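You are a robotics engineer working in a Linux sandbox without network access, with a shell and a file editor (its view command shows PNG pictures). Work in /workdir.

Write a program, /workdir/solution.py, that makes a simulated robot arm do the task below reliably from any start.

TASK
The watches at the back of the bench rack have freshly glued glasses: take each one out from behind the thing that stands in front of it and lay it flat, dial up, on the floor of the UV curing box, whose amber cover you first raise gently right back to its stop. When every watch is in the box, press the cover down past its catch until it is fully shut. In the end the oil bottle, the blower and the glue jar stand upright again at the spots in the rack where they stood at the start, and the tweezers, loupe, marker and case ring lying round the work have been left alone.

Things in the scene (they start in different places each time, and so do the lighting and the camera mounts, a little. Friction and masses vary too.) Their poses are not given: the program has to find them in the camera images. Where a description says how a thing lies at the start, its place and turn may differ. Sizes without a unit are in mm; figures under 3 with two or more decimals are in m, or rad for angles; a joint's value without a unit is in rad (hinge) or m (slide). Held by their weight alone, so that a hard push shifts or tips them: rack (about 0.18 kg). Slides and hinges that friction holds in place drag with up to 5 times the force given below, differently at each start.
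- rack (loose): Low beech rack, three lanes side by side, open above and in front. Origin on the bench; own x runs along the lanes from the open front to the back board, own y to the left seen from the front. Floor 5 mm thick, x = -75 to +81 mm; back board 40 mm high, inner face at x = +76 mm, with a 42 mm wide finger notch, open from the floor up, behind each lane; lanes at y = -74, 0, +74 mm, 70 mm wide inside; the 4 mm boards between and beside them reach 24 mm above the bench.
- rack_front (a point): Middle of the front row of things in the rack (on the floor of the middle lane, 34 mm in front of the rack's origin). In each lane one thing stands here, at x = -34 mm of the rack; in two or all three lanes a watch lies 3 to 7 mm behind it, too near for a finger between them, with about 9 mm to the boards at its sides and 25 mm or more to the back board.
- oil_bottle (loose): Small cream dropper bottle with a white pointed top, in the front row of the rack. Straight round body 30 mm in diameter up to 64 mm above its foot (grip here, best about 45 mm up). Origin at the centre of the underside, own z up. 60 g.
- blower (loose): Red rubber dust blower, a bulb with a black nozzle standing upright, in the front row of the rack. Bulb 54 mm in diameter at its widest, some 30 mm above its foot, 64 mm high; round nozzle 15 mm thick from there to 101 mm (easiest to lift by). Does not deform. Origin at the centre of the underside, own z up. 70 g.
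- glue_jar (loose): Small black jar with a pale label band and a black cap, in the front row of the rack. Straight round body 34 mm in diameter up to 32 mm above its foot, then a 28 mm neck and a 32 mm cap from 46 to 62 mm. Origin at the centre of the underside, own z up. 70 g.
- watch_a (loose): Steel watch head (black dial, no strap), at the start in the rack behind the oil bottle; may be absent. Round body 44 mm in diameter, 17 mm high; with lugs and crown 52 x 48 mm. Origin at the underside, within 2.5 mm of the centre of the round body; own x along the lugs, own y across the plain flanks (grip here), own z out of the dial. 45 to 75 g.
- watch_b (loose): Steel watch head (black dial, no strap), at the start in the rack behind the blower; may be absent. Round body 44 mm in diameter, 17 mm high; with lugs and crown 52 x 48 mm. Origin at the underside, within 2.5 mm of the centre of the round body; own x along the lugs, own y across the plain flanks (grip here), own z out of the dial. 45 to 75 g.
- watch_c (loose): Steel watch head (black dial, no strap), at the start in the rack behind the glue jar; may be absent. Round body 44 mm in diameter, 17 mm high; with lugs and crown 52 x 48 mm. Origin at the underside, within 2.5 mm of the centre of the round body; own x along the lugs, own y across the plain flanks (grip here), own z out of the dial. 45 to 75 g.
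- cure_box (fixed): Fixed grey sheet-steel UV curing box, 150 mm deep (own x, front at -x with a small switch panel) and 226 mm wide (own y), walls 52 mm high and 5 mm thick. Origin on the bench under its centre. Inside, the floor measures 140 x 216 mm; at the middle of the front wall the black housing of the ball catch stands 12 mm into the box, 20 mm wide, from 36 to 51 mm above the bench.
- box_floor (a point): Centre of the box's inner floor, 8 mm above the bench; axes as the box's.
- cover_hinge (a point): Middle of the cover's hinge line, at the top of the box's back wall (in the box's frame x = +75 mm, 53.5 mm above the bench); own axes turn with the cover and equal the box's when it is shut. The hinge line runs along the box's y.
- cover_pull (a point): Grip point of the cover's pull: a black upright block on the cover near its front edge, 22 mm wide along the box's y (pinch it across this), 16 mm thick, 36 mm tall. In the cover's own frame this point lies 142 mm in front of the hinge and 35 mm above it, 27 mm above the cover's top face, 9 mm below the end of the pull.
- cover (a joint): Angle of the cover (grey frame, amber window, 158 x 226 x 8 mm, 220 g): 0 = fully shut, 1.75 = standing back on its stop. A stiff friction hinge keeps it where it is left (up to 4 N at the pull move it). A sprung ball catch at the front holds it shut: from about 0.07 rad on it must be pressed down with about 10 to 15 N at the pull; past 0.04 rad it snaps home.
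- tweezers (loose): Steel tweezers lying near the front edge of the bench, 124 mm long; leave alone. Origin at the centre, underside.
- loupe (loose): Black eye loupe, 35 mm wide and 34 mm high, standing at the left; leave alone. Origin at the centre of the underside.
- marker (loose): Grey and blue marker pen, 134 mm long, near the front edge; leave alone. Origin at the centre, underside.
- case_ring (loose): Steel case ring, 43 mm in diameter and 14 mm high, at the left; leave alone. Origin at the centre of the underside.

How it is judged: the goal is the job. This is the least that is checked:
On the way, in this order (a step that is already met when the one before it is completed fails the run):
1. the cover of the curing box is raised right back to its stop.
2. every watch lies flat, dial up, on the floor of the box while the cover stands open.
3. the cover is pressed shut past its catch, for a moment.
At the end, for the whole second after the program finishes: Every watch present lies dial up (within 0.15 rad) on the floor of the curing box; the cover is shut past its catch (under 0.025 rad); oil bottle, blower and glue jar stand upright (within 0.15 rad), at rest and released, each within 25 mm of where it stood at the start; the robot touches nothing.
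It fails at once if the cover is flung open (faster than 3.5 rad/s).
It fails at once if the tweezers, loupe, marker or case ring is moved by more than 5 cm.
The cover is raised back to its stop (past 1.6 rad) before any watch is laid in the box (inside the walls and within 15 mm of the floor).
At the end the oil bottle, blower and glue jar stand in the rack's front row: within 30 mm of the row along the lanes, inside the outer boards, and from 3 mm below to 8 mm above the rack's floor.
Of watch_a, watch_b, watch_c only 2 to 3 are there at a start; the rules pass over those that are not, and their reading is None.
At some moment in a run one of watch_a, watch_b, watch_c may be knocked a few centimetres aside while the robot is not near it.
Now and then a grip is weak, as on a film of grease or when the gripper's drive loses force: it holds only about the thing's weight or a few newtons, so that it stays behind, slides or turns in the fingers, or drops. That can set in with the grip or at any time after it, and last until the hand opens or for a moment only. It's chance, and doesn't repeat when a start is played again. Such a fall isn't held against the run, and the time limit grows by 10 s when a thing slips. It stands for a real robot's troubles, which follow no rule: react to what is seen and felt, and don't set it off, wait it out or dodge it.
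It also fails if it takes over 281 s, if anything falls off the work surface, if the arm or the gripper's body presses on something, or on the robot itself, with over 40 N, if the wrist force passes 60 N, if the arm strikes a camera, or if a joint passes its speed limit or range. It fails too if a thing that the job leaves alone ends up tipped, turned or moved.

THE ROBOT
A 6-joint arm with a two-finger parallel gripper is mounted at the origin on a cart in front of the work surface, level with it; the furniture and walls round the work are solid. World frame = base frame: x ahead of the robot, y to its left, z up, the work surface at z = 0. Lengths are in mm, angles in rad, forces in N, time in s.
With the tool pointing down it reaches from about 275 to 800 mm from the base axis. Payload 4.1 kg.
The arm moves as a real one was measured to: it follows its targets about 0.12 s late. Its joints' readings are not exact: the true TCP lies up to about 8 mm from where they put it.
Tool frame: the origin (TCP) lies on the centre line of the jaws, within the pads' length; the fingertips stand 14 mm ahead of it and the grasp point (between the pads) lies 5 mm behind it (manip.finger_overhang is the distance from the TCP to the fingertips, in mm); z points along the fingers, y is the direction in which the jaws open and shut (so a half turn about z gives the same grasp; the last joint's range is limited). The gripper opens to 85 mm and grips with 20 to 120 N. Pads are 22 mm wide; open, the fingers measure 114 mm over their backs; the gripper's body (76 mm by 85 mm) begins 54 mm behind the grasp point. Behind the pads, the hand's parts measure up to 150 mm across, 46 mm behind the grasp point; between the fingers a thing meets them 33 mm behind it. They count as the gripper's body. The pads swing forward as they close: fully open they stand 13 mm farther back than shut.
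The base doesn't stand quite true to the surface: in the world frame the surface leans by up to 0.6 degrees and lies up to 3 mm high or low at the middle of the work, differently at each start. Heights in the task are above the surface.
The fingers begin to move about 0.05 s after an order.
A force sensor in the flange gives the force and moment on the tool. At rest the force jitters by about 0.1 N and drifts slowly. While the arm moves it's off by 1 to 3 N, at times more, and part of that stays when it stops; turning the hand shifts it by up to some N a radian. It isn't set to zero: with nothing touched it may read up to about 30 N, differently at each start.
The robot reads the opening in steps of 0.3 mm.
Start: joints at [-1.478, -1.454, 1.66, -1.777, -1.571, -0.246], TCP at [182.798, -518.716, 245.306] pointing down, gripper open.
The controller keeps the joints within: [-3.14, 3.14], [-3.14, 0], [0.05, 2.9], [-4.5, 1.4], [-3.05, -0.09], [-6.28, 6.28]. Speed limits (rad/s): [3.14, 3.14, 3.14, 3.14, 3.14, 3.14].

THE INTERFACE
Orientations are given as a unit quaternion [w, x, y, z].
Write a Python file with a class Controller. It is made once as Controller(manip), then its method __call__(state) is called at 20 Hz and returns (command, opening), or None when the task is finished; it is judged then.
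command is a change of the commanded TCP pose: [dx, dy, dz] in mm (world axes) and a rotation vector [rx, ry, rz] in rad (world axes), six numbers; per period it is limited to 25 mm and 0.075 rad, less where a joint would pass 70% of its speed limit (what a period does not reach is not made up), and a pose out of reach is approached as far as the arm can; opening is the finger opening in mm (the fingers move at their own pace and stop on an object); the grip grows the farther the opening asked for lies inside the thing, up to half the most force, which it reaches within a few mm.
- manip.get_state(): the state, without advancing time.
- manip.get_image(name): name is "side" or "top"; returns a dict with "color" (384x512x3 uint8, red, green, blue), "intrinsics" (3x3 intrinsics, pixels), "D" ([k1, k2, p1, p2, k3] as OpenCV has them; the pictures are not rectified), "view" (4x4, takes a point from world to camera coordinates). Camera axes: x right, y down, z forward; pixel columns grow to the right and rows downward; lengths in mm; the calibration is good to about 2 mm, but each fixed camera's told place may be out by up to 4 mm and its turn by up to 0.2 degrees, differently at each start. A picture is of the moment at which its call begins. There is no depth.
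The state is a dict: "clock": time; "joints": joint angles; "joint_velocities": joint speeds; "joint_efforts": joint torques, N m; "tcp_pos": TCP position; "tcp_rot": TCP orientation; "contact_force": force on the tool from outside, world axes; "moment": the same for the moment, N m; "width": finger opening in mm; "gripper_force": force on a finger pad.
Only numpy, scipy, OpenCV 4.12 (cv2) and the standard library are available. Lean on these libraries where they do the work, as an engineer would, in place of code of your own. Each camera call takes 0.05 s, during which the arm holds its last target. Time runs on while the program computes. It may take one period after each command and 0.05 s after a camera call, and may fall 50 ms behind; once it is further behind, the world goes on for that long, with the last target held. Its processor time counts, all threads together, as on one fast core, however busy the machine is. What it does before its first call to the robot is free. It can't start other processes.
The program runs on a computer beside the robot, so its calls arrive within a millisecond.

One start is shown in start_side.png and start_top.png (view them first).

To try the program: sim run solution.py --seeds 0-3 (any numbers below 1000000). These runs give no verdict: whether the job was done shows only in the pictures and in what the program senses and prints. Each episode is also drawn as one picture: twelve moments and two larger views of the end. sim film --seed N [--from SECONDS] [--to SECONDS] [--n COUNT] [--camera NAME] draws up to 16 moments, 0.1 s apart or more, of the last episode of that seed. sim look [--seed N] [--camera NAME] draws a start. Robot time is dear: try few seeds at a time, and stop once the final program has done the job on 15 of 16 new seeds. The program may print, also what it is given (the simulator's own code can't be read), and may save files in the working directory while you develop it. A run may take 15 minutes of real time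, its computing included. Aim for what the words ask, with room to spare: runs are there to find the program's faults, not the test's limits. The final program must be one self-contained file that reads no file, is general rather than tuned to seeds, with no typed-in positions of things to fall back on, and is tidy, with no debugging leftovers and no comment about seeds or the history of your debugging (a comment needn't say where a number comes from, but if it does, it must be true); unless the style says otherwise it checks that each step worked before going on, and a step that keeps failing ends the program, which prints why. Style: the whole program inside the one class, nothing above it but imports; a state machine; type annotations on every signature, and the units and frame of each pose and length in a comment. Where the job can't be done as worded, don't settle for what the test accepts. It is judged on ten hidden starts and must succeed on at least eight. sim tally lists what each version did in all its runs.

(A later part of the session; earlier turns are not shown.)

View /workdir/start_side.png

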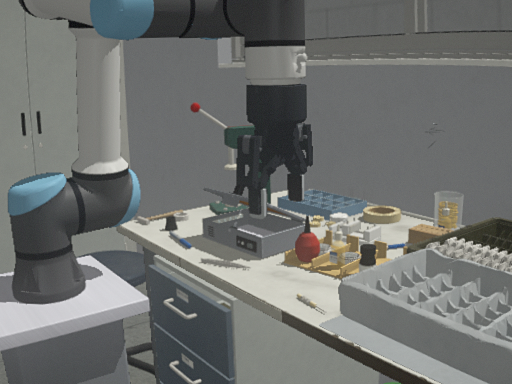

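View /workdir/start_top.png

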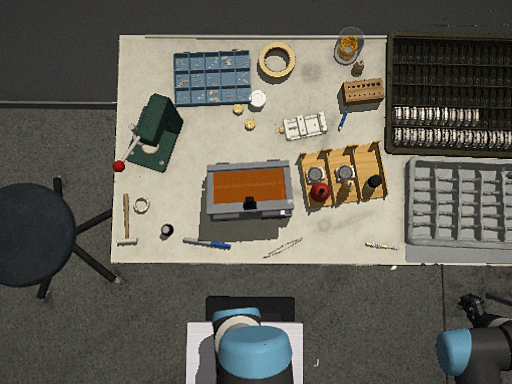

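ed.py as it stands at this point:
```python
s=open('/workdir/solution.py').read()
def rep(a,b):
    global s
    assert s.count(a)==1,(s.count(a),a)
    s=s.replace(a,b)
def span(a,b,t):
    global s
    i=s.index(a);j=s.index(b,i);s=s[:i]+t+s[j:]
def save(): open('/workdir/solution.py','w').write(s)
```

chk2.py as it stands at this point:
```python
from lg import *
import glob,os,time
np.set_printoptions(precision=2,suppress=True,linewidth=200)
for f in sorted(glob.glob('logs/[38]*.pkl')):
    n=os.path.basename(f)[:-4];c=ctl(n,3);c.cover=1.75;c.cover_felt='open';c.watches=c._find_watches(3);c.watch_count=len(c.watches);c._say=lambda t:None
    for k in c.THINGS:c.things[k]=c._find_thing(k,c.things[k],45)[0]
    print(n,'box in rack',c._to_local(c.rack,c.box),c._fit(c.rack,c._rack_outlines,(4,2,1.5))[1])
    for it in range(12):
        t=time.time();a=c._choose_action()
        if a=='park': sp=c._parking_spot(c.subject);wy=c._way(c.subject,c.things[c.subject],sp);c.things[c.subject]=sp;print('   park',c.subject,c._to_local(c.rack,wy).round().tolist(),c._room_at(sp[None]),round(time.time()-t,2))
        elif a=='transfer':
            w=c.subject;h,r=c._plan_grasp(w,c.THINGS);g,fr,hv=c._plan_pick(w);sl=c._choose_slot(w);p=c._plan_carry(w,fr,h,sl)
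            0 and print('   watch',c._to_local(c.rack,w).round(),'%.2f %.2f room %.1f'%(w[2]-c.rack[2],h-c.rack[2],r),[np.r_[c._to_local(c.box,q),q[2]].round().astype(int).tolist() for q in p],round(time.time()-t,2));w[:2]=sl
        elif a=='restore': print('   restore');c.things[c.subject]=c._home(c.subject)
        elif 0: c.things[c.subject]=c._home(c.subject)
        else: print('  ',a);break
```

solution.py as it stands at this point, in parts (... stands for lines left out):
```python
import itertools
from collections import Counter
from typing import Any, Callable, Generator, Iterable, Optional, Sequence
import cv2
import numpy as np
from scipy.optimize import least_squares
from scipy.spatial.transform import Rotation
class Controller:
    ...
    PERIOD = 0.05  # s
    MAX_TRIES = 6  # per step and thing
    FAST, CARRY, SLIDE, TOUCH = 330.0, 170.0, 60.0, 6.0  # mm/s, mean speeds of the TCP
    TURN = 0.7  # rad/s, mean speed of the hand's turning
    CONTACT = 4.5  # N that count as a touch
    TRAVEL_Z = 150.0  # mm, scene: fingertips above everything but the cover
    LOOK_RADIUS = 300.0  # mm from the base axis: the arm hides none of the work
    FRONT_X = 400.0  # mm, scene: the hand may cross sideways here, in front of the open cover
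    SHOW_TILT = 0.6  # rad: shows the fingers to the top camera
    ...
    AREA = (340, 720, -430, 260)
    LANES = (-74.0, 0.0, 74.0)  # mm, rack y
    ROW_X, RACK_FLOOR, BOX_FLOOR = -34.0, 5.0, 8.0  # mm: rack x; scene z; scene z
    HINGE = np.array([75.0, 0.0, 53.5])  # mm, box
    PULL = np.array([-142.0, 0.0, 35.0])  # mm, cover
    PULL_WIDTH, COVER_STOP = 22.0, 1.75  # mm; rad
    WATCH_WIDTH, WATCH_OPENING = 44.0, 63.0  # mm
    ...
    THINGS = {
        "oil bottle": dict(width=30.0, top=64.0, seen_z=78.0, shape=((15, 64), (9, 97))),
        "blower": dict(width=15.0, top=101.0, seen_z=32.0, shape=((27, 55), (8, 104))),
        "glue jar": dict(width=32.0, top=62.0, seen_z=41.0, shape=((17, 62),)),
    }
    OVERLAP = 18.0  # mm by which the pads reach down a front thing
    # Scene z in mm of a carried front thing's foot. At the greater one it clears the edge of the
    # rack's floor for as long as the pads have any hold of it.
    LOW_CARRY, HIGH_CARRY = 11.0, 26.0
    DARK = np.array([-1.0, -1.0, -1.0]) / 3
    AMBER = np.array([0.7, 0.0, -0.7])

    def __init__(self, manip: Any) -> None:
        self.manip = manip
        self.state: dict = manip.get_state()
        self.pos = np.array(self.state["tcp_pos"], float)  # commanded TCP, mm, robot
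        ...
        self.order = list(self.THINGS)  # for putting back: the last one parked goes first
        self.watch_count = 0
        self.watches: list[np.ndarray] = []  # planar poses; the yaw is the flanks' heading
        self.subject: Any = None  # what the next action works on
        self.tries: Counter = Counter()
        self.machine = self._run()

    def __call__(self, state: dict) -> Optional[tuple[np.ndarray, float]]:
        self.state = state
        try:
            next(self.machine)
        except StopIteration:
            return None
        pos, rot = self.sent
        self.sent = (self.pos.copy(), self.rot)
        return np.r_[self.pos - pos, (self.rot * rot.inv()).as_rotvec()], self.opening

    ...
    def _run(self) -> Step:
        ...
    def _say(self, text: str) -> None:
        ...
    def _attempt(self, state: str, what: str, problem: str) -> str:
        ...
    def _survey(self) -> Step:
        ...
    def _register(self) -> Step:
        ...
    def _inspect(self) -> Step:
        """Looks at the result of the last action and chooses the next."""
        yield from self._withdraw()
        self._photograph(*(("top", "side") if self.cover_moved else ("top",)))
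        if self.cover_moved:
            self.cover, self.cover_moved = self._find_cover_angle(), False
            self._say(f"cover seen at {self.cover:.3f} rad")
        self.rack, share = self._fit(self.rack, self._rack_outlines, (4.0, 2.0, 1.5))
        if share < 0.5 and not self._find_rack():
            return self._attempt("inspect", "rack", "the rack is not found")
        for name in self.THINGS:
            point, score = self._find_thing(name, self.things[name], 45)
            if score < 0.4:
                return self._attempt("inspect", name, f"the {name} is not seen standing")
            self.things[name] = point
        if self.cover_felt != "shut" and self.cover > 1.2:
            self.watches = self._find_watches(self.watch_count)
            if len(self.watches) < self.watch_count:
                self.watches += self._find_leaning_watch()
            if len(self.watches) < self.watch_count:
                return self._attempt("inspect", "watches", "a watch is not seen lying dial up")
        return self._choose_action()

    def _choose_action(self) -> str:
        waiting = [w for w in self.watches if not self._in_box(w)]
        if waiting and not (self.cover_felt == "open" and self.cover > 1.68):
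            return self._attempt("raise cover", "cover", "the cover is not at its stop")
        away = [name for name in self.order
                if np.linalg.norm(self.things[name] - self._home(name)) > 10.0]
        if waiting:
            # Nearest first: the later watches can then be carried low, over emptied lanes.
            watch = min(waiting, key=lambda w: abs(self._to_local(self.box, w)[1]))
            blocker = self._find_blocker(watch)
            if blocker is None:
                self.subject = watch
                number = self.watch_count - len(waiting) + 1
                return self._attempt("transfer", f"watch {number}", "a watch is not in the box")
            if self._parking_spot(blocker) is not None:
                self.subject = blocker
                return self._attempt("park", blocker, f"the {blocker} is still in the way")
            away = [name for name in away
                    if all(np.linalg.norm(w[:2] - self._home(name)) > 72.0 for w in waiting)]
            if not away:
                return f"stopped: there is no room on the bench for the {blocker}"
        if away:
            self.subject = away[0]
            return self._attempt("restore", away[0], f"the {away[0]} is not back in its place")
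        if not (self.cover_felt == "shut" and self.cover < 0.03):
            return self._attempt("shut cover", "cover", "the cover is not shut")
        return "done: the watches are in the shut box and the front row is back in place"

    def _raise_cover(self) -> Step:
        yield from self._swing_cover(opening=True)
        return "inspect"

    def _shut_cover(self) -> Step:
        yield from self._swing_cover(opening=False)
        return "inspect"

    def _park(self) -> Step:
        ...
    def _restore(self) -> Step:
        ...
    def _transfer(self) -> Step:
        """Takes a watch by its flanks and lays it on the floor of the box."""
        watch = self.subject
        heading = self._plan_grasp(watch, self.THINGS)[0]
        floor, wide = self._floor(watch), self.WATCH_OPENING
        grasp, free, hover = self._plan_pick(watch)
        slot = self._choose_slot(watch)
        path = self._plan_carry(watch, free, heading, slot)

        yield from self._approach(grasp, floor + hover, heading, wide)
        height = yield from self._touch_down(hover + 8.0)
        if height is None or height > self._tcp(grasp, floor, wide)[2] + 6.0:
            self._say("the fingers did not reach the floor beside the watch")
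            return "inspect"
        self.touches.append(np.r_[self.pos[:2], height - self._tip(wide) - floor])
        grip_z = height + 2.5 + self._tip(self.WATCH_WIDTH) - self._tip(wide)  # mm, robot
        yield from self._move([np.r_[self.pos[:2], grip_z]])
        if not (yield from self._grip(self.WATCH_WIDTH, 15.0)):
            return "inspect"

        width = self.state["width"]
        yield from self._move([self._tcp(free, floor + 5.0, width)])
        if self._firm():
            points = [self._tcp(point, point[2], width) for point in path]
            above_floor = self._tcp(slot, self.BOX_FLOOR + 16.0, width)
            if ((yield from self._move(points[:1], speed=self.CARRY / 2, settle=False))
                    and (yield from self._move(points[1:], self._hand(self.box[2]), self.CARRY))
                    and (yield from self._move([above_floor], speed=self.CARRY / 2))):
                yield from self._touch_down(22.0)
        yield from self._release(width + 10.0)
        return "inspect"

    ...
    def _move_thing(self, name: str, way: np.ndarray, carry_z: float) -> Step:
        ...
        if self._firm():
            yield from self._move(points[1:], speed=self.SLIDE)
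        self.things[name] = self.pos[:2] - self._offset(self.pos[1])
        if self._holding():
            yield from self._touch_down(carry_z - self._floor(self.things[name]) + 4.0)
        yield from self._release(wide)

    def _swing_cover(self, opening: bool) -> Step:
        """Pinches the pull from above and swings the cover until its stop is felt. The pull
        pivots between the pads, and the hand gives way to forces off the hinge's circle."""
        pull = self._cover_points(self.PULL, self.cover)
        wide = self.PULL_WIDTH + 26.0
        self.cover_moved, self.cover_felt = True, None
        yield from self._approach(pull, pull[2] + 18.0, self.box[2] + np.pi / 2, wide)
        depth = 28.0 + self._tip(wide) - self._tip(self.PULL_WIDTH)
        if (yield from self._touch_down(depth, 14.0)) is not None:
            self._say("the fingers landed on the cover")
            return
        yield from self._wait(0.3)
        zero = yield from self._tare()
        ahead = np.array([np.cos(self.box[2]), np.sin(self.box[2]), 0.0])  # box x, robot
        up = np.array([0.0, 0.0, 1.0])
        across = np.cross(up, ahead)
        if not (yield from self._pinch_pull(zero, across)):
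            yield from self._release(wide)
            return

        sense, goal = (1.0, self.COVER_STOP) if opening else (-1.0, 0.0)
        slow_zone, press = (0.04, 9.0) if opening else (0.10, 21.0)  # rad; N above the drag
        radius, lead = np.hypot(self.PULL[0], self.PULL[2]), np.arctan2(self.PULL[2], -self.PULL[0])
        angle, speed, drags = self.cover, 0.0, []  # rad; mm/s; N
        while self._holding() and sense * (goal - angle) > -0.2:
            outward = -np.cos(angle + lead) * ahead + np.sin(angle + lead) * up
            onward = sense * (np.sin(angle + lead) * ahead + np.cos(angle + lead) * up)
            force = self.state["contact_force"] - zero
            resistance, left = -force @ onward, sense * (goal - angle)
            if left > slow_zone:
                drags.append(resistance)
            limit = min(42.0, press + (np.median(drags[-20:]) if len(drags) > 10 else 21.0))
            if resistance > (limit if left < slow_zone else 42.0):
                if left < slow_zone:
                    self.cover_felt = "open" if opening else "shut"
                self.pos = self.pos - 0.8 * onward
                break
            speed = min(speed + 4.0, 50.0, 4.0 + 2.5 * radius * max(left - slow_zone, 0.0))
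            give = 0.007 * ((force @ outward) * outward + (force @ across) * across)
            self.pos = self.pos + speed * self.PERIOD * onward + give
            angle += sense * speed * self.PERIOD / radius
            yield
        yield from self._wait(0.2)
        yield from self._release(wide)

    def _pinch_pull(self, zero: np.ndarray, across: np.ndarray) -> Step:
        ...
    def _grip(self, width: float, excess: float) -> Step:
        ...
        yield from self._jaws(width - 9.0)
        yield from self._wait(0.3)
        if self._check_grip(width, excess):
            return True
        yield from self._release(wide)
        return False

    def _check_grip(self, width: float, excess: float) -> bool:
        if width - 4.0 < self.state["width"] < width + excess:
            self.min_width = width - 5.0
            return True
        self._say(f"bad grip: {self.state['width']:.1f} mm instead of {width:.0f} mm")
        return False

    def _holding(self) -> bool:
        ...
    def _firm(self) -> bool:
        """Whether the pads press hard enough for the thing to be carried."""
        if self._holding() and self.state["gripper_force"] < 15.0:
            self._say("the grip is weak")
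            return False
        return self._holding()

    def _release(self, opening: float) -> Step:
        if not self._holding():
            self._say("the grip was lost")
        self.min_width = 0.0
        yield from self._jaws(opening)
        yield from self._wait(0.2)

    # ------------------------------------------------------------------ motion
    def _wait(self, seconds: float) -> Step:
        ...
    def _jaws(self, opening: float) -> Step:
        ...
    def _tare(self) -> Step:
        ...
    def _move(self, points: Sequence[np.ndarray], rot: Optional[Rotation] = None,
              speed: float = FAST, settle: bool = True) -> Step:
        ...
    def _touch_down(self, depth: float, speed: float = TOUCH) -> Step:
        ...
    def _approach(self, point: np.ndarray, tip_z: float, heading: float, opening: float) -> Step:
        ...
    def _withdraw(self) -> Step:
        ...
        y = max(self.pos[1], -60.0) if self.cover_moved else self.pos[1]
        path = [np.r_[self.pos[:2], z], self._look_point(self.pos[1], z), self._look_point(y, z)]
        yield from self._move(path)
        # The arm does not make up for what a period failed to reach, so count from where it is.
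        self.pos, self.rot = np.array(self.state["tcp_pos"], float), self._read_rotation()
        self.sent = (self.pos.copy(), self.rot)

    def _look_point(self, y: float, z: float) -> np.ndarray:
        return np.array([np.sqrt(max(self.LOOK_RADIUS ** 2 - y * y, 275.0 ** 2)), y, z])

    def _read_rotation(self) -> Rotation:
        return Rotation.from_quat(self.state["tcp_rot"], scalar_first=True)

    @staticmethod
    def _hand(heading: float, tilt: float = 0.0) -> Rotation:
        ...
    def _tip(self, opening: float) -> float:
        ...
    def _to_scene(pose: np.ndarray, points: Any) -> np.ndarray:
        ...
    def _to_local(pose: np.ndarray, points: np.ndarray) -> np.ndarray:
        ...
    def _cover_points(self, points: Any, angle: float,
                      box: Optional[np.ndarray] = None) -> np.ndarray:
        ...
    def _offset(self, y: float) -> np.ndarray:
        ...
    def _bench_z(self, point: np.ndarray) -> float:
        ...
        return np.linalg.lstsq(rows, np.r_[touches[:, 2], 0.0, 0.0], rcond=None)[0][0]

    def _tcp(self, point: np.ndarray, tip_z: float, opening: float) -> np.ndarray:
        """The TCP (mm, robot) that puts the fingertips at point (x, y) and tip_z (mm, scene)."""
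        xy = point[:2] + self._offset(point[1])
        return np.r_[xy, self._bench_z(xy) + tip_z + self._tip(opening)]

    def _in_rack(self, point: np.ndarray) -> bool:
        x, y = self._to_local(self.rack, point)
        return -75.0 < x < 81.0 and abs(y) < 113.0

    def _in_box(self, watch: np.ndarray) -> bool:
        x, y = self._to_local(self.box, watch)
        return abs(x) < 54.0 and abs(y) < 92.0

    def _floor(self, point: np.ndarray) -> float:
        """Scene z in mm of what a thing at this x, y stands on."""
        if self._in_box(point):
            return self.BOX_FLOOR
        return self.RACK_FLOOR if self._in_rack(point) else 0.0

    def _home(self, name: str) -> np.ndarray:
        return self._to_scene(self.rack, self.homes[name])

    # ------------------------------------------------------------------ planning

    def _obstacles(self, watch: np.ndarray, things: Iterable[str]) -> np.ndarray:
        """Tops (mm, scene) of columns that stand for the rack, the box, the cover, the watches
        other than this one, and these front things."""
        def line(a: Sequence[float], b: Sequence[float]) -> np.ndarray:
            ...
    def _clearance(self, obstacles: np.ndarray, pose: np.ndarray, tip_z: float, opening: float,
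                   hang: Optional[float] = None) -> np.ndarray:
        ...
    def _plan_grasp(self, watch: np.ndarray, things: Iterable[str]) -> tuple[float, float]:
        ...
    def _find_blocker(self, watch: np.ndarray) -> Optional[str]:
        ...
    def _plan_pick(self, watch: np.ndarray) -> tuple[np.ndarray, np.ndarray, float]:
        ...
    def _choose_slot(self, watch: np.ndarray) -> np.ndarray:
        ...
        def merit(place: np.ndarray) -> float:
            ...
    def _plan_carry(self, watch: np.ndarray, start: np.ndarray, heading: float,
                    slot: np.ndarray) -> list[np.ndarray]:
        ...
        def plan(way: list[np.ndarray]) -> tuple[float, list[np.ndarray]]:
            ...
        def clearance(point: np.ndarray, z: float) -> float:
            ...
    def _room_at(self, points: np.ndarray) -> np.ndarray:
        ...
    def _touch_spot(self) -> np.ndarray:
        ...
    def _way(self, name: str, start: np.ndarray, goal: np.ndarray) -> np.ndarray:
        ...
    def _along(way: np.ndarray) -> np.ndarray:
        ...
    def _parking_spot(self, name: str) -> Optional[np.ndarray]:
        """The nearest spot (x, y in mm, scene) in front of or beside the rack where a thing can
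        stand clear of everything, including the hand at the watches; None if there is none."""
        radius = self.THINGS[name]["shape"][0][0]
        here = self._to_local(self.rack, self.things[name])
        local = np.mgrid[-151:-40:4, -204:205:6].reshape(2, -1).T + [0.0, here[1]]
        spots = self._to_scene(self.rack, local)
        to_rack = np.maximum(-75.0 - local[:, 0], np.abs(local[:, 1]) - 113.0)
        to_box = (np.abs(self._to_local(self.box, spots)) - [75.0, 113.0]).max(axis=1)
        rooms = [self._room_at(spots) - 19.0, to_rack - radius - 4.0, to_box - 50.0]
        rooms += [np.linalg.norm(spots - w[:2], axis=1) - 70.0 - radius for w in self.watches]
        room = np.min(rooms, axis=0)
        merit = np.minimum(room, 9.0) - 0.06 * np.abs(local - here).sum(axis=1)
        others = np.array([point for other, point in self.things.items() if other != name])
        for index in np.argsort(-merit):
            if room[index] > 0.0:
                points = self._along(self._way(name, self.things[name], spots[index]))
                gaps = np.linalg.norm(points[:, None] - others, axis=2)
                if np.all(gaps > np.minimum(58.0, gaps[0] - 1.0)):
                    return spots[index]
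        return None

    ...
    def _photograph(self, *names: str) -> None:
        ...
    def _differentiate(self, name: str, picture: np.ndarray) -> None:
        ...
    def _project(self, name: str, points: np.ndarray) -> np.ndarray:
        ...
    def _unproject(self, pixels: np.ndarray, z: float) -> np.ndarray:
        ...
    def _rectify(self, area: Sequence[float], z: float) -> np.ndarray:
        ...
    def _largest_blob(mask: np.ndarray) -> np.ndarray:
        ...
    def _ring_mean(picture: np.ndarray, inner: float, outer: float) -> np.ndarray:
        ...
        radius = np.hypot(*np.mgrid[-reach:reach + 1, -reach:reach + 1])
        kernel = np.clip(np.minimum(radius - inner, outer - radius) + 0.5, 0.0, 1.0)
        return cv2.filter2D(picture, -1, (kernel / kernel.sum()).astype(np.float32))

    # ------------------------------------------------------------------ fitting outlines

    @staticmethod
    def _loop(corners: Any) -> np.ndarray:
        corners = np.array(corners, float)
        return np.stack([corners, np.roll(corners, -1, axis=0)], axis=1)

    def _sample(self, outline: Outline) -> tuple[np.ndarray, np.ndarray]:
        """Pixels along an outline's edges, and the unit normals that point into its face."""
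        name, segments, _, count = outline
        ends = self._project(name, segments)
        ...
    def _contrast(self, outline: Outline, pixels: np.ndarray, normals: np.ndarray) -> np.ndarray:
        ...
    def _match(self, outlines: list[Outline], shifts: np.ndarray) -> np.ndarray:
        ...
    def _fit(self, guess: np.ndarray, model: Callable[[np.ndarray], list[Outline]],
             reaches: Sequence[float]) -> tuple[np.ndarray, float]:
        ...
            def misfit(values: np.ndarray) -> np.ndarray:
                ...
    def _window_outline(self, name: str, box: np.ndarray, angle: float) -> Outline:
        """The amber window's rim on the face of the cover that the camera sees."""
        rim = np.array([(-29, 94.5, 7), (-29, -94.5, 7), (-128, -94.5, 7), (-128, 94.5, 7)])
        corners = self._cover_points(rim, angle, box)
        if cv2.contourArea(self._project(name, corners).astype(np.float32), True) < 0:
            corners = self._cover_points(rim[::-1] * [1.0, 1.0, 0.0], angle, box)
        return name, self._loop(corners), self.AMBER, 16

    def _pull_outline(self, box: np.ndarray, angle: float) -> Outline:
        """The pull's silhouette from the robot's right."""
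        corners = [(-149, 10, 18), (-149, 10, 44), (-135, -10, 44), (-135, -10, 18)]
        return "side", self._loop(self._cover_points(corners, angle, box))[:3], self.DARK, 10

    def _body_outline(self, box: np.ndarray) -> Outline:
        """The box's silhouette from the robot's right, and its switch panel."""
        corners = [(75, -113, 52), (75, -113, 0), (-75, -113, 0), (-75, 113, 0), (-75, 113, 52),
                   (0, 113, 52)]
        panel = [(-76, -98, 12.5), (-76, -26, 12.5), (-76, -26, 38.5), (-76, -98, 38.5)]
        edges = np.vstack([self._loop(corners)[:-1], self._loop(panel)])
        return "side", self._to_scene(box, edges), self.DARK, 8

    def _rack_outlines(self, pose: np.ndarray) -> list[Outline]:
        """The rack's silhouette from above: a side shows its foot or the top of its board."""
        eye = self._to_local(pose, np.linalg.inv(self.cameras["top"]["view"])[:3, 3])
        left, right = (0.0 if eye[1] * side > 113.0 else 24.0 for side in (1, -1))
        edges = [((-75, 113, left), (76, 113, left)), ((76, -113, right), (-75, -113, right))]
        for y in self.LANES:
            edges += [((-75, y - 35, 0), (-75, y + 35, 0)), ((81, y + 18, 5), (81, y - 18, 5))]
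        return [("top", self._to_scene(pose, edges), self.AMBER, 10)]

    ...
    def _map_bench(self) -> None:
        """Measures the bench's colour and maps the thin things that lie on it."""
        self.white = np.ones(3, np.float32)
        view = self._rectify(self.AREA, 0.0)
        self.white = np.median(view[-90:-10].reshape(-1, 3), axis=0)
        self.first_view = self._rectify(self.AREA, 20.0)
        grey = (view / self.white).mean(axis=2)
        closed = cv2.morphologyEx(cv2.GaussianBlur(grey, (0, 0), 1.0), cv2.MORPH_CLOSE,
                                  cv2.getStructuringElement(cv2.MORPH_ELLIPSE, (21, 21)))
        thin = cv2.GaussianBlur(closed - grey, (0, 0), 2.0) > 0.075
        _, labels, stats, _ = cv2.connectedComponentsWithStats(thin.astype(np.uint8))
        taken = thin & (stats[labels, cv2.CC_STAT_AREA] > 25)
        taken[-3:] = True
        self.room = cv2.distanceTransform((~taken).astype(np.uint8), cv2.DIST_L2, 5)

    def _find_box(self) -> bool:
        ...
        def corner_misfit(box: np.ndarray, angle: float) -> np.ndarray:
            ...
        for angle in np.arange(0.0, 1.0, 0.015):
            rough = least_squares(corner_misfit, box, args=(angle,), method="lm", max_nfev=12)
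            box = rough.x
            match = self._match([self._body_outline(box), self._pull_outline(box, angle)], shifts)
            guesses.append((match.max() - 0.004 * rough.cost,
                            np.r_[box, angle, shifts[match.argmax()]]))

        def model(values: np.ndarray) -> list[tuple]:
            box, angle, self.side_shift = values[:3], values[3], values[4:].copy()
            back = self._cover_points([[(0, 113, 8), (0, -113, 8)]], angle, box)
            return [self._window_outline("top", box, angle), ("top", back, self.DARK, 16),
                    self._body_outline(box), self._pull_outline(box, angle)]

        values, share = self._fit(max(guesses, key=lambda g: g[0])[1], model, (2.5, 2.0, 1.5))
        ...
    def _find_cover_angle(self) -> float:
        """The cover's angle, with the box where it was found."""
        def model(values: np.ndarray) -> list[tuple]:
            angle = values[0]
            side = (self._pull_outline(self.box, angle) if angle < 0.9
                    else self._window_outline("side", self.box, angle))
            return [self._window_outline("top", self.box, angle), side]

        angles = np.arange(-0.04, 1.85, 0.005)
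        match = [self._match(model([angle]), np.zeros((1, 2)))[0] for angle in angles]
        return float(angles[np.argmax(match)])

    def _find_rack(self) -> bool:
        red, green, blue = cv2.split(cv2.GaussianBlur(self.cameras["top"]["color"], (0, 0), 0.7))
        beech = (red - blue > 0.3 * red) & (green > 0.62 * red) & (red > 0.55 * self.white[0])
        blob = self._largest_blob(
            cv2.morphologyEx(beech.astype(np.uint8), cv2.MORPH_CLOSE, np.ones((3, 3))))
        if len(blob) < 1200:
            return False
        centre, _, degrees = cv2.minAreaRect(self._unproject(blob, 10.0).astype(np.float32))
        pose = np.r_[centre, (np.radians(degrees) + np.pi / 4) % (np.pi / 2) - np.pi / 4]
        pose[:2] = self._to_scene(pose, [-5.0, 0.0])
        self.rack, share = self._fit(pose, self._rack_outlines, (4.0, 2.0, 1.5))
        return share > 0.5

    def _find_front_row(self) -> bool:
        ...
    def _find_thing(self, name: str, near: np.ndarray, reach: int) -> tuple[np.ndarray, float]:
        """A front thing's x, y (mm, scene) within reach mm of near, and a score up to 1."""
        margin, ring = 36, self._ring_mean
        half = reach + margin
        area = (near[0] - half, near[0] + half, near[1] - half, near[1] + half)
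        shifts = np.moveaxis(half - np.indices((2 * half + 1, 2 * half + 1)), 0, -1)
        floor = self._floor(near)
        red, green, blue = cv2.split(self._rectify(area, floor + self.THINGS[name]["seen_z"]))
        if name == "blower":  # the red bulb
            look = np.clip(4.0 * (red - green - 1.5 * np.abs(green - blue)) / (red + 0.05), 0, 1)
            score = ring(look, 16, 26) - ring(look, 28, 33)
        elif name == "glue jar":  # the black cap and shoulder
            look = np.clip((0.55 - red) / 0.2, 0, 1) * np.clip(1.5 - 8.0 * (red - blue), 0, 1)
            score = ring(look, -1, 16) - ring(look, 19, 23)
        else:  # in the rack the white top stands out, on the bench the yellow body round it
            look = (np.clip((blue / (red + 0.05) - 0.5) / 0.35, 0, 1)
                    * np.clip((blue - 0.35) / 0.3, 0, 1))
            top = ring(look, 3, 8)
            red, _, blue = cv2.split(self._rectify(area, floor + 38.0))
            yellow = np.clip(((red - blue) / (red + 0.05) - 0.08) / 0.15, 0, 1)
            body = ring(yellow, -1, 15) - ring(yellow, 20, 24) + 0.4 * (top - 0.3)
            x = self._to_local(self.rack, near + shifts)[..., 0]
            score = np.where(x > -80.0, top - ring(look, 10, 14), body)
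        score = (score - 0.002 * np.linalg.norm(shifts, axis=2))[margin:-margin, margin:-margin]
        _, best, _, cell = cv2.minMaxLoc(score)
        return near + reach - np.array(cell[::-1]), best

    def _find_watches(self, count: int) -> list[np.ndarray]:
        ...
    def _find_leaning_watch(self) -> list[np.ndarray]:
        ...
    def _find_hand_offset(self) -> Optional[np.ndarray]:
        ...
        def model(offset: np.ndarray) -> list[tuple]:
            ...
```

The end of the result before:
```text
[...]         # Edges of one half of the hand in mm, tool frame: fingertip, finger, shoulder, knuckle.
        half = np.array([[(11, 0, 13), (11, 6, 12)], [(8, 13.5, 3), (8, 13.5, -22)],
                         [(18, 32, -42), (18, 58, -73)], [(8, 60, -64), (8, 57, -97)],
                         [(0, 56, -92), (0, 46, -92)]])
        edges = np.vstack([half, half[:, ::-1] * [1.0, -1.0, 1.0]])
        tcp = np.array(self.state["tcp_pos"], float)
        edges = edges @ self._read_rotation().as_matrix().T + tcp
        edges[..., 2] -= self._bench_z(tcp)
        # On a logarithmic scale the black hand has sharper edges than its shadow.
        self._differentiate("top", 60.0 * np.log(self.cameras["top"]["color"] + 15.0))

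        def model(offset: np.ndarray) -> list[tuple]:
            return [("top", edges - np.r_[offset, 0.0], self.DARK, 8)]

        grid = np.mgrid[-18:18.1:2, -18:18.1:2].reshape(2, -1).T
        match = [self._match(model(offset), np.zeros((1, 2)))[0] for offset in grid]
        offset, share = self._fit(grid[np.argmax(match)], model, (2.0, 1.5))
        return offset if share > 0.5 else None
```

```bash
cd /workdir; python3 - <<'E'
from ed import *
import ed
rep('''            self.watches = self._find_watches(self.watch_count)
''','''            seen = self._find_watches(3)
            in_place = sum(bool(self._in_rack(w) or self._in_box(w)) for w in seen)
            self.watch_count = max(self.watch_count, in_place)
            self.watches = seen[:self.watch_count]
''')
rep('''        if height is None or height > self._tcp(grasp, floor, wide)[2] + 6.0:
            self._say("the fingers did not reach the floor beside the watch")
            return "inspect"
        self.touches.append(np.r_[self.pos[:2], height - self._tip(wide) - floor])
''','''        expected = self._tcp(grasp, floor, wide)[2]  # mm, robot
        if height is None or height > expected + 8.0:
            self._say("the fingers did not reach the floor beside the watch")
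            return "inspect"
        if abs(height - expected) < 4.0:
            self.touches.append(np.r_[self.pos[:2], height - self._tip(wide) - floor])
''')
rep('''            x = self._to_local(self.rack, near + shifts)[..., 0]
            score = np.where(x > -80.0, top - ring(look, 10, 14), body)
''','''            on_rack = np.all(np.abs(self._to_local(self.rack, near + shifts)) < [80, 118], axis=2)
            score = np.where(on_rack, top - ring(look, 10, 14), body)
''')
rep("to_box - 50.0","to_box - 58.0")
rep('''        taken = thin & (stats[labels, cv2.CC_STAT_AREA] > 25)
        taken[-3:] = True
''','''        taken = thin & (stats[labels, cv2.CC_STAT_AREA] > 25) | (grey < 0.25)
        taken[-3:] = taken[:, :3] = taken[:, -3:] = True
''')
rep("maps the thin things that lie on it","maps the thin or dark things that lie on it")
span('        def model(values: np.ndarray) -> list[tuple]:\n            angle = values[0]','    def _find_rack','''        def match(angle: float) -> float:
            side = (self._pull_outline(self.box, angle) if angle < 0.9
                    else self._window_outline("side", self.box, angle))
            top = self._window_outline("top", self.box, angle)
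            return self._match([top, side], np.zeros((1, 2)))[0]

        return float(max(np.arange(-0.04, 1.85, 0.005), key=match))

''')
rep("_swing_cover(opening=True)","_swing_cover(raising=True)");rep("_swing_cover(opening=False)","_swing_cover(raising=False)")
rep("def _swing_cover(self, opening: bool)","def _swing_cover(self, raising: bool)")
ed.s=ed.s.replace(" if opening else "," if raising else ")
rep('''Optional[tuple[np.ndarray, float]]:
        self.state = state''','''Optional[tuple[np.ndarray, float]]:
        """The change of the commanded pose (mm and rad, robot) and the opening (mm), or None."""
        self.state = state''')
rep('''    def _choose_action(self) -> str:
''','''    def _choose_action(self) -> str:
        """The next state, from what was last seen and felt."""
''')
rep('''    def _find_rack(self) -> bool:
''','''    def _find_rack(self) -> bool:
        """Finds the beech from above, then fits the rack's outline."""
''')
rep('''"""The amber window's rim on the face of the cover that the camera sees."""''','''"""The amber window's rim (mm, cover) on the face of the cover that the camera sees."""''')
rep('''"""The pull's silhouette from the robot's right."""''','''"""The pull's silhouette (mm, cover) from the robot's right."""''')
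rep('''"""The box's silhouette from the robot's right, and its switch panel."""''','''"""The box's silhouette from the robot's right, and its switch panel (mm, box)."""''')
rep('''"""The rack's silhouette from above: a side shows its foot or the top of its board."""''','''"""The rack's silhouette (mm, rack) from above: a side shows its foot or its top."""''')
rep('''    def _look_point(self, y: float, z: float) -> np.ndarray:
''','''    def _look_point(self, y: float, z: float) -> np.ndarray:
        """Where the TCP waits (mm, robot) while pictures are taken."""
''')
rep('''    def _home(self, name: str) -> np.ndarray:
''','''    def _home(self, name: str) -> np.ndarray:
        """A front thing's place in the rack: x, y in mm, scene."""
''')
rep('''    def _in_rack(self, point: np.ndarray) -> bool:
''','''    def _in_rack(self, point: np.ndarray) -> bool:
        """Whether a point (mm, scene) is over the rack's floor."""
''')
rep('''    def _in_box(self, watch: np.ndarray) -> bool:
''','''    def _in_box(self, watch: np.ndarray) -> bool:
        """Whether a watch with its centre here (mm, scene) lies within the box's walls."""
''')
rep('''    def _release(self, opening: float) -> Step:
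''','''    def _release(self, opening: float) -> Step:
        """Lets go, opening the jaws to this many mm."""
''')
rep('''    def _check_grip(self, width: float, excess: float) -> bool:
''','''    def _check_grip(self, width: float, excess: float) -> bool:
        """Whether the jaws stopped at about width to width + excess mm; if so, they are watched."""
''')
rep('''    def _loop(corners: Any) -> np.ndarray:
''','''    def _loop(corners: Any) -> np.ndarray:
        """The sides (n, 2, 3) of a closed polygon."""
''')
rep("    DARK = np.array","    # RGB weights: high on dark faces; high on amber and beech.\n    DARK = np.array")
save()
E
sed -n 288,470p solution.py; awk 'length>100' solution.py; python3 -m pyflakes solution.py 2>&1 | head; cp old/*.pkl logs/ -n; python3 chk2.py | grep -v restore; sed -i 's/^    c.cover=1.75.*/    continue/' off.py; python3 off.py 2>&1 | cut -c1-60 | head -16
```

```text
    def _move_thing(self, name: str, way: np.ndarray, carry_z: float) -> Step:
        """Takes a front thing along way (x, y in mm, scene) with its foot at scene z carry_z."""
        width, top = self.THINGS[name]["width"], self.THINGS[name]["top"]
        start, grip = self.things[name], top - self.OVERLAP  # fingertips above its foot, mm
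        wide = width + 24.0
        tip_z = self._floor(start) + grip + self._tip(width) - self._tip(wide)
        yield from self._approach(start, tip_z + self.OVERLAP + 4.0, self.rack[2], wide)
        if (yield from self._touch_down(self.OVERLAP + 4.0, 25.0)) is not None:
            self._say(f"the fingers landed on the {name}")
            return
        if not (yield from self._grip(width, 4.0)):
            return
        points = [self._tcp(point, carry_z + grip, width) for point in way]
        yield from self._move(points[:1], speed=self.SLIDE / 2)
        if self._firm():
            yield from self._move(points[1:], speed=self.SLIDE)
        self.things[name] = self.pos[:2] - self._offset(self.pos[1])
        if self._holding():
            yield from self._touch_down(carry_z - self._floor(self.things[name]) + 4.0)
        yield from self._release(wide)

    def _swing_cover(self, raising: bool) -> Step:
        """Pinches the pull from above and swings the cover until its stop is felt. The pull
        pivots between the pads, and the hand gives way to forces off the hinge's circle."""
        pull = self._cover_points(self.PULL, self.cover)
        wide = self.PULL_WIDTH + 26.0
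        self.cover_moved, self.cover_felt = True, None
        yield from self._approach(pull, pull[2] + 18.0, self.box[2] + np.pi / 2, wide)
        depth = 28.0 + self._tip(wide) - self._tip(self.PULL_WIDTH)
        if (yield from self._touch_down(depth, 14.0)) is not None:
            self._say("the fingers landed on the cover")
            return
        yield from self._wait(0.3)
        zero = yield from self._tare()
        ahead = np.array([np.cos(self.box[2]), np.sin(self.box[2]), 0.0])  # box x, robot
        up = np.array([0.0, 0.0, 1.0])
        across = np.cross(up, ahead)
        if not (yield from self._pinch_pull(zero, across)):
            yield from self._release(wide)
            return

        sense, goal = (1.0, self.COVER_STOP) if raising else (-1.0, 0.0)
        slow_zone, press = (0.04, 9.0) if raising else (0.10, 21.0)  # rad; N above the drag
        radius, lead = np.hypot(self.PULL[0], self.PULL[2]), np.arctan2(self.PULL[2], -self.PULL[0])
        angle, speed, drags = self.cover, 0.0, []  # rad; mm/s; N
        while self._holding() and sense * (goal - angle) > -0.2:
            outward = -np.cos(angle + lead) * ahead + np.sin(angle + lead) * up
            onward = sense * (np.sin(angle + lead) * ahead + np.cos(angle + lead) * up)
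            force = self.state["contact_force"] - zero
            resistance, left = -force @ onward, sense * (goal - angle)
            if left > slow_zone:
                drags.append(resistance)
            limit = min(42.0, press + (np.median(drags[-20:]) if len(drags) > 10 else 21.0))
            if resistance > (limit if left < slow_zone else 42.0):
                if left < slow_zone:
                    self.cover_felt = "open" if raising else "shut"
                self.pos = self.pos - 0.8 * onward
                break
            speed = min(speed + 4.0, 50.0, 4.0 + 2.5 * radius * max(left - slow_zone, 0.0))
            give = 0.007 * ((force @ outward) * outward + (force @ across) * across)
            self.pos = self.pos + speed * self.PERIOD * onward + give
            angle += sense * speed * self.PERIOD / radius
            yield
        yield from self._wait(0.2)
        yield from self._release(wide)

    def _pinch_pull(self, zero: np.ndarray, across: np.ndarray) -> Step:
        """Shuts the jaws on the pull, which cannot shift sideways, so the hand does instead."""
        yield from self._jaws(self.PULL_WIDTH + 14.0)
        shut = self.PULL_WIDTH - 7.0
        for _ in range(120):
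            push = (self.state["contact_force"] - zero) @ across
            self.pos = self.pos + 0.012 * push * across
            if abs(push) < 6.0:
                if self.opening <= shut:
                    break
                self.opening = max(shut, self.opening - 0.7)
            yield
        yield from self._wait(0.15)
        return self._check_grip(self.PULL_WIDTH, 4.0)

    def _grip(self, width: float, excess: float) -> Step:
        """Grips a loose thing that is width to width + excess mm across; says if it worked."""
        wide = self.opening
        yield from self._jaws(width - 9.0)
        yield from self._wait(0.3)
        if self._check_grip(width, excess):
            return True
        yield from self._release(wide)
        return False

    def _check_grip(self, width: float, excess: float) -> bool:
        """Whether the jaws stopped at about width to width + excess mm; if so, they are watched."""
        if width - 4.0 < self.state["width"] < width + excess:
            self.min_width = width - 5.0
            return True
        self._say(f"bad grip: {self.state['width']:.1f} mm instead of {width:.0f} mm")
        return False

    def _holding(self) -> bool:
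        """False once something that was gripped has left the fingers."""
        return self.min_width == 0.0 or self.state["width"] > self.min_width

    def _firm(self) -> bool:
        """Whether the pads press hard enough for the thing to be carried."""
        if self._holding() and self.state["gripper_force"] < 15.0:
            self._say("the grip is weak")
            return False
        return self._holding()

    def _release(self, opening: float) -> Step:
        """Lets go, opening the jaws to this many mm."""
        if not self._holding():
            self._say("the grip was lost")
        self.min_width = 0.0
        yield from self._jaws(opening)
        yield from self._wait(0.2)

    # ------------------------------------------------------------------ motion

    def _wait(self, seconds: float) -> Step:
        for _ in range(round(seconds / self.PERIOD)):
            yield

    def _jaws(self, opening: float) -> Step:
        """Takes the jaws gently to an opening in mm."""
        while abs(self.opening - opening) > 1e-6:
            self.opening += float(np.clip(opening - self.opening, -3.0, 3.0))
            yield

    def _tare(self) -> Step:
        """The force sensor's present reading in N, averaged over a few periods."""
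        readings = []
        for _ in range(3):
            readings.append(self.state["contact_force"])
            yield
        return np.mean(readings, axis=0)

    def _move(self, points: Sequence[np.ndarray], rot: Optional[Rotation] = None,
              speed: float = FAST, settle: bool = True) -> Step:
        """Moves the TCP through points (mm, robot), rounding the corners a little and turning to
        rot on the longest leg. Stops and returns False if a gripped thing is lost."""
        start, start_rot = self.pos, self.rot
        legs = np.diff(np.vstack([start, *points]), axis=0)
        lengths = np.linalg.norm(legs, axis=1)
        turn = np.zeros(3) if rot is None else (rot * start_rot.inv()).as_rotvec()
        turning = lengths.argmax()
        times = np.where(lengths > 0.1, np.maximum(lengths / speed, np.sqrt(lengths / 250.0)), 0.0)
        times[turning] = np.hypot(times[turning], np.linalg.norm(turn) / self.TURN)
        times = np.maximum(times, 1e-3)
        begins = np.r_[0.0, np.cumsum(times[:-1] - 0.25 * np.minimum(times[:-1], times[1:]))]
        for step in range(1, int(np.ceil((begins + times).max() / self.PERIOD)) + 1):
            phase = np.clip((step * self.PERIOD - begins) / times, 0.0, 1.0)
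            share = phase * phase * (3.0 - 2.0 * phase)
            self.pos = start + share @ legs
            self.rot = Rotation.from_rotvec(share[turning] * turn) * start_rot
            yield
            if not self._holding():
                return False
        if settle:
            yield from self._wait(0.3)
        return self._holding()

    def _touch_down(self, depth: float, speed: float = TOUCH) -> Step:
        """Goes down by up to depth mm. On a touch it eases off at once and returns the TCP's
        height there (mm, robot); otherwise None."""
        zero = yield from self._tare()
        lowest = self.pos[2] - depth
        for _ in range(int(depth / (speed * self.PERIOD)) + 4):
            self.pos = np.r_[self.pos[:2], max(lowest, self.pos[2] - speed * self.PERIOD)]
            yield
            force = self.state["contact_force"] - zero
            if force[2] > self.CONTACT:
                height = self.state["tcp_pos"][2] + 0.2
                self.pos = np.r_[self.pos[:2], height + 0.3]
                yield from self._wait(0.15)
                return height
            zero = zero + 0.05 * force
        return None

    def _approach(self, point: np.ndarray, tip_z: float, heading: float, opening: float) -> Step:
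        """Brings the fingertips from the front and from above to point (x, y) and tip_z (scene)."""
        self.opening = opening
310_14 box in rack [  37.92 -270.74] 1.0
   park oil bottle [[-32.0, -76.0], [-107.0, -76.0]] [30.58] 0.02
   park blower [[-35.0, -0.0], [-115.0, -0.0]] [40.] 0.02
   park glue jar [[-35.0, 74.0], [-107.0, 74.0]] [35.15] 0.02
   shut cover
322_865 box in rack [ 34.41 278.39] 1.0
   park blower [[-32.0, 77.0], [-115.0, 77.0]] [39.98] 0.01
   park glue jar [[-37.0, 5.0], [-107.0, 5.0]] [30.76] 0.01
   park oil bottle [[-36.0, -75.0], [-107.0, -75.0]] [30.] 0.02
   shut cover
332_220 box in rack [ 68.22 304.88] 1.0
   park oil bottle [[-32.0, 78.0], [-98.0, 78.0], [-98.0, 60.0], [-103.0, 60.0]] [28.] 0.01
   park glue jar [[-35.0, 2.0], [-99.0, -4.0]] [20.59] 0.03
   park blower [[-33.0, -70.0], [-115.0, -70.0]] [32.17] 0.01
   shut cover
362_593 box in rack [-24.95 333.46] 1.0
   park blower [[-33.0, 77.0], [-143.0, 77.0]] [28.58] 0.01
   park oil bottle [[-36.0, -71.0], [-103.0, -71.0]] [28.] 0.01
   shut cover
384_84 box in rack [ -38.82 -373.83] 1.0
   park oil bottle [[-35.0, -73.0], [-107.0, -73.0]] [30.18] 0.01
   park glue jar [[-37.0, -1.0], [-103.0, -1.0]] [26.] 0.02
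   park blower [[-34.0, 77.0], [-110.0, 77.0], [-110.0, 149.0], [-59.0, 149.0]] [26.39] 0.02
   shut cover
838_109 box in rack [-104.86  284.67] 1.0
   park blower [[-32.0, 76.0], [-110.0, 76.0], [-110.0, 88.0], [-115.0, 88.0]] [30.39] 0.02
   park glue jar [[-38.0, -0.0], [-107.0, -0.0]] [29.38] 0.02
   park oil bottle [[-35.0, -72.0], [-107.0, -72.0]] [30.56] 0.02
   shut cover
873_532 box in rack [  51.37 -273.46] 1.0
   park blower [[-35.0, -74.0], [-115.0, -74.0]] [41.17] 0.01
   park glue jar [[-37.0, -0.0], [-107.0, -0.0]] [31.17] 0.01
   park oil bottle [[-36.0, 73.0], [-107.0, 73.0]] [29.2] 0.02
   shut cover
0 True [ 519.35 -239.54   -0.11] 0.553 0.56 [-1.68  1.23] [5
1 True [ 479.66 -253.32    0.01] 0.319 0.315 [4.06 0.82] [52
2 True [ 569.75 -198.15   -0.08] 0.492 0.495 [-2.2  -0.15] [
3 True [ 550.26 -226.76   -0.  ] 0.383 0.38 [-0.85  2.02] [5
4 True [ 540.3  -224.28   -0.  ] 0.613 0.615 [ 1.98 -0.55] [
5 True [506.67 115.6   -0.06] 0.613 0.61 [-0.87 -1.21] [ 555
6 True [584.63   6.96   0.06] 0.219 0.37 [-2.15 -1.91] [ 523
7 True [ 517.6  -288.45   -0.06] 0.413 0.41 [-2.36  0.73] [5
8 True [558.81  96.49  -0.05] 0.742 0.73 [1.87 0.95] [ 510.2
9 True [594.31  91.25  -0.09] 0.462 0.485 [-3.8   1.25] [ 54
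10 True [573.36  70.04   0.  ] 0.3 0.295 [ 0.88 -1.  ] [ 550
11 True [ 482.49 -253.05   -0.04] 0.651 0.65 [-1.34 -1.17] [
12 True [ 497.02 -291.5     0.  ] 0.477 0.47 [-1.55 -0.09] [
13 True [ 559.38 -230.87    0.06] 0.597 0.595 [-0.88  0.66] 
14 True [551.82  68.23  -0.09] 0.624 0.63 [0.91 1.41] [ 582.
15 True [575.15  55.73   0.06] 0.438 0.45 [0.12 2.09] [ 548.
```

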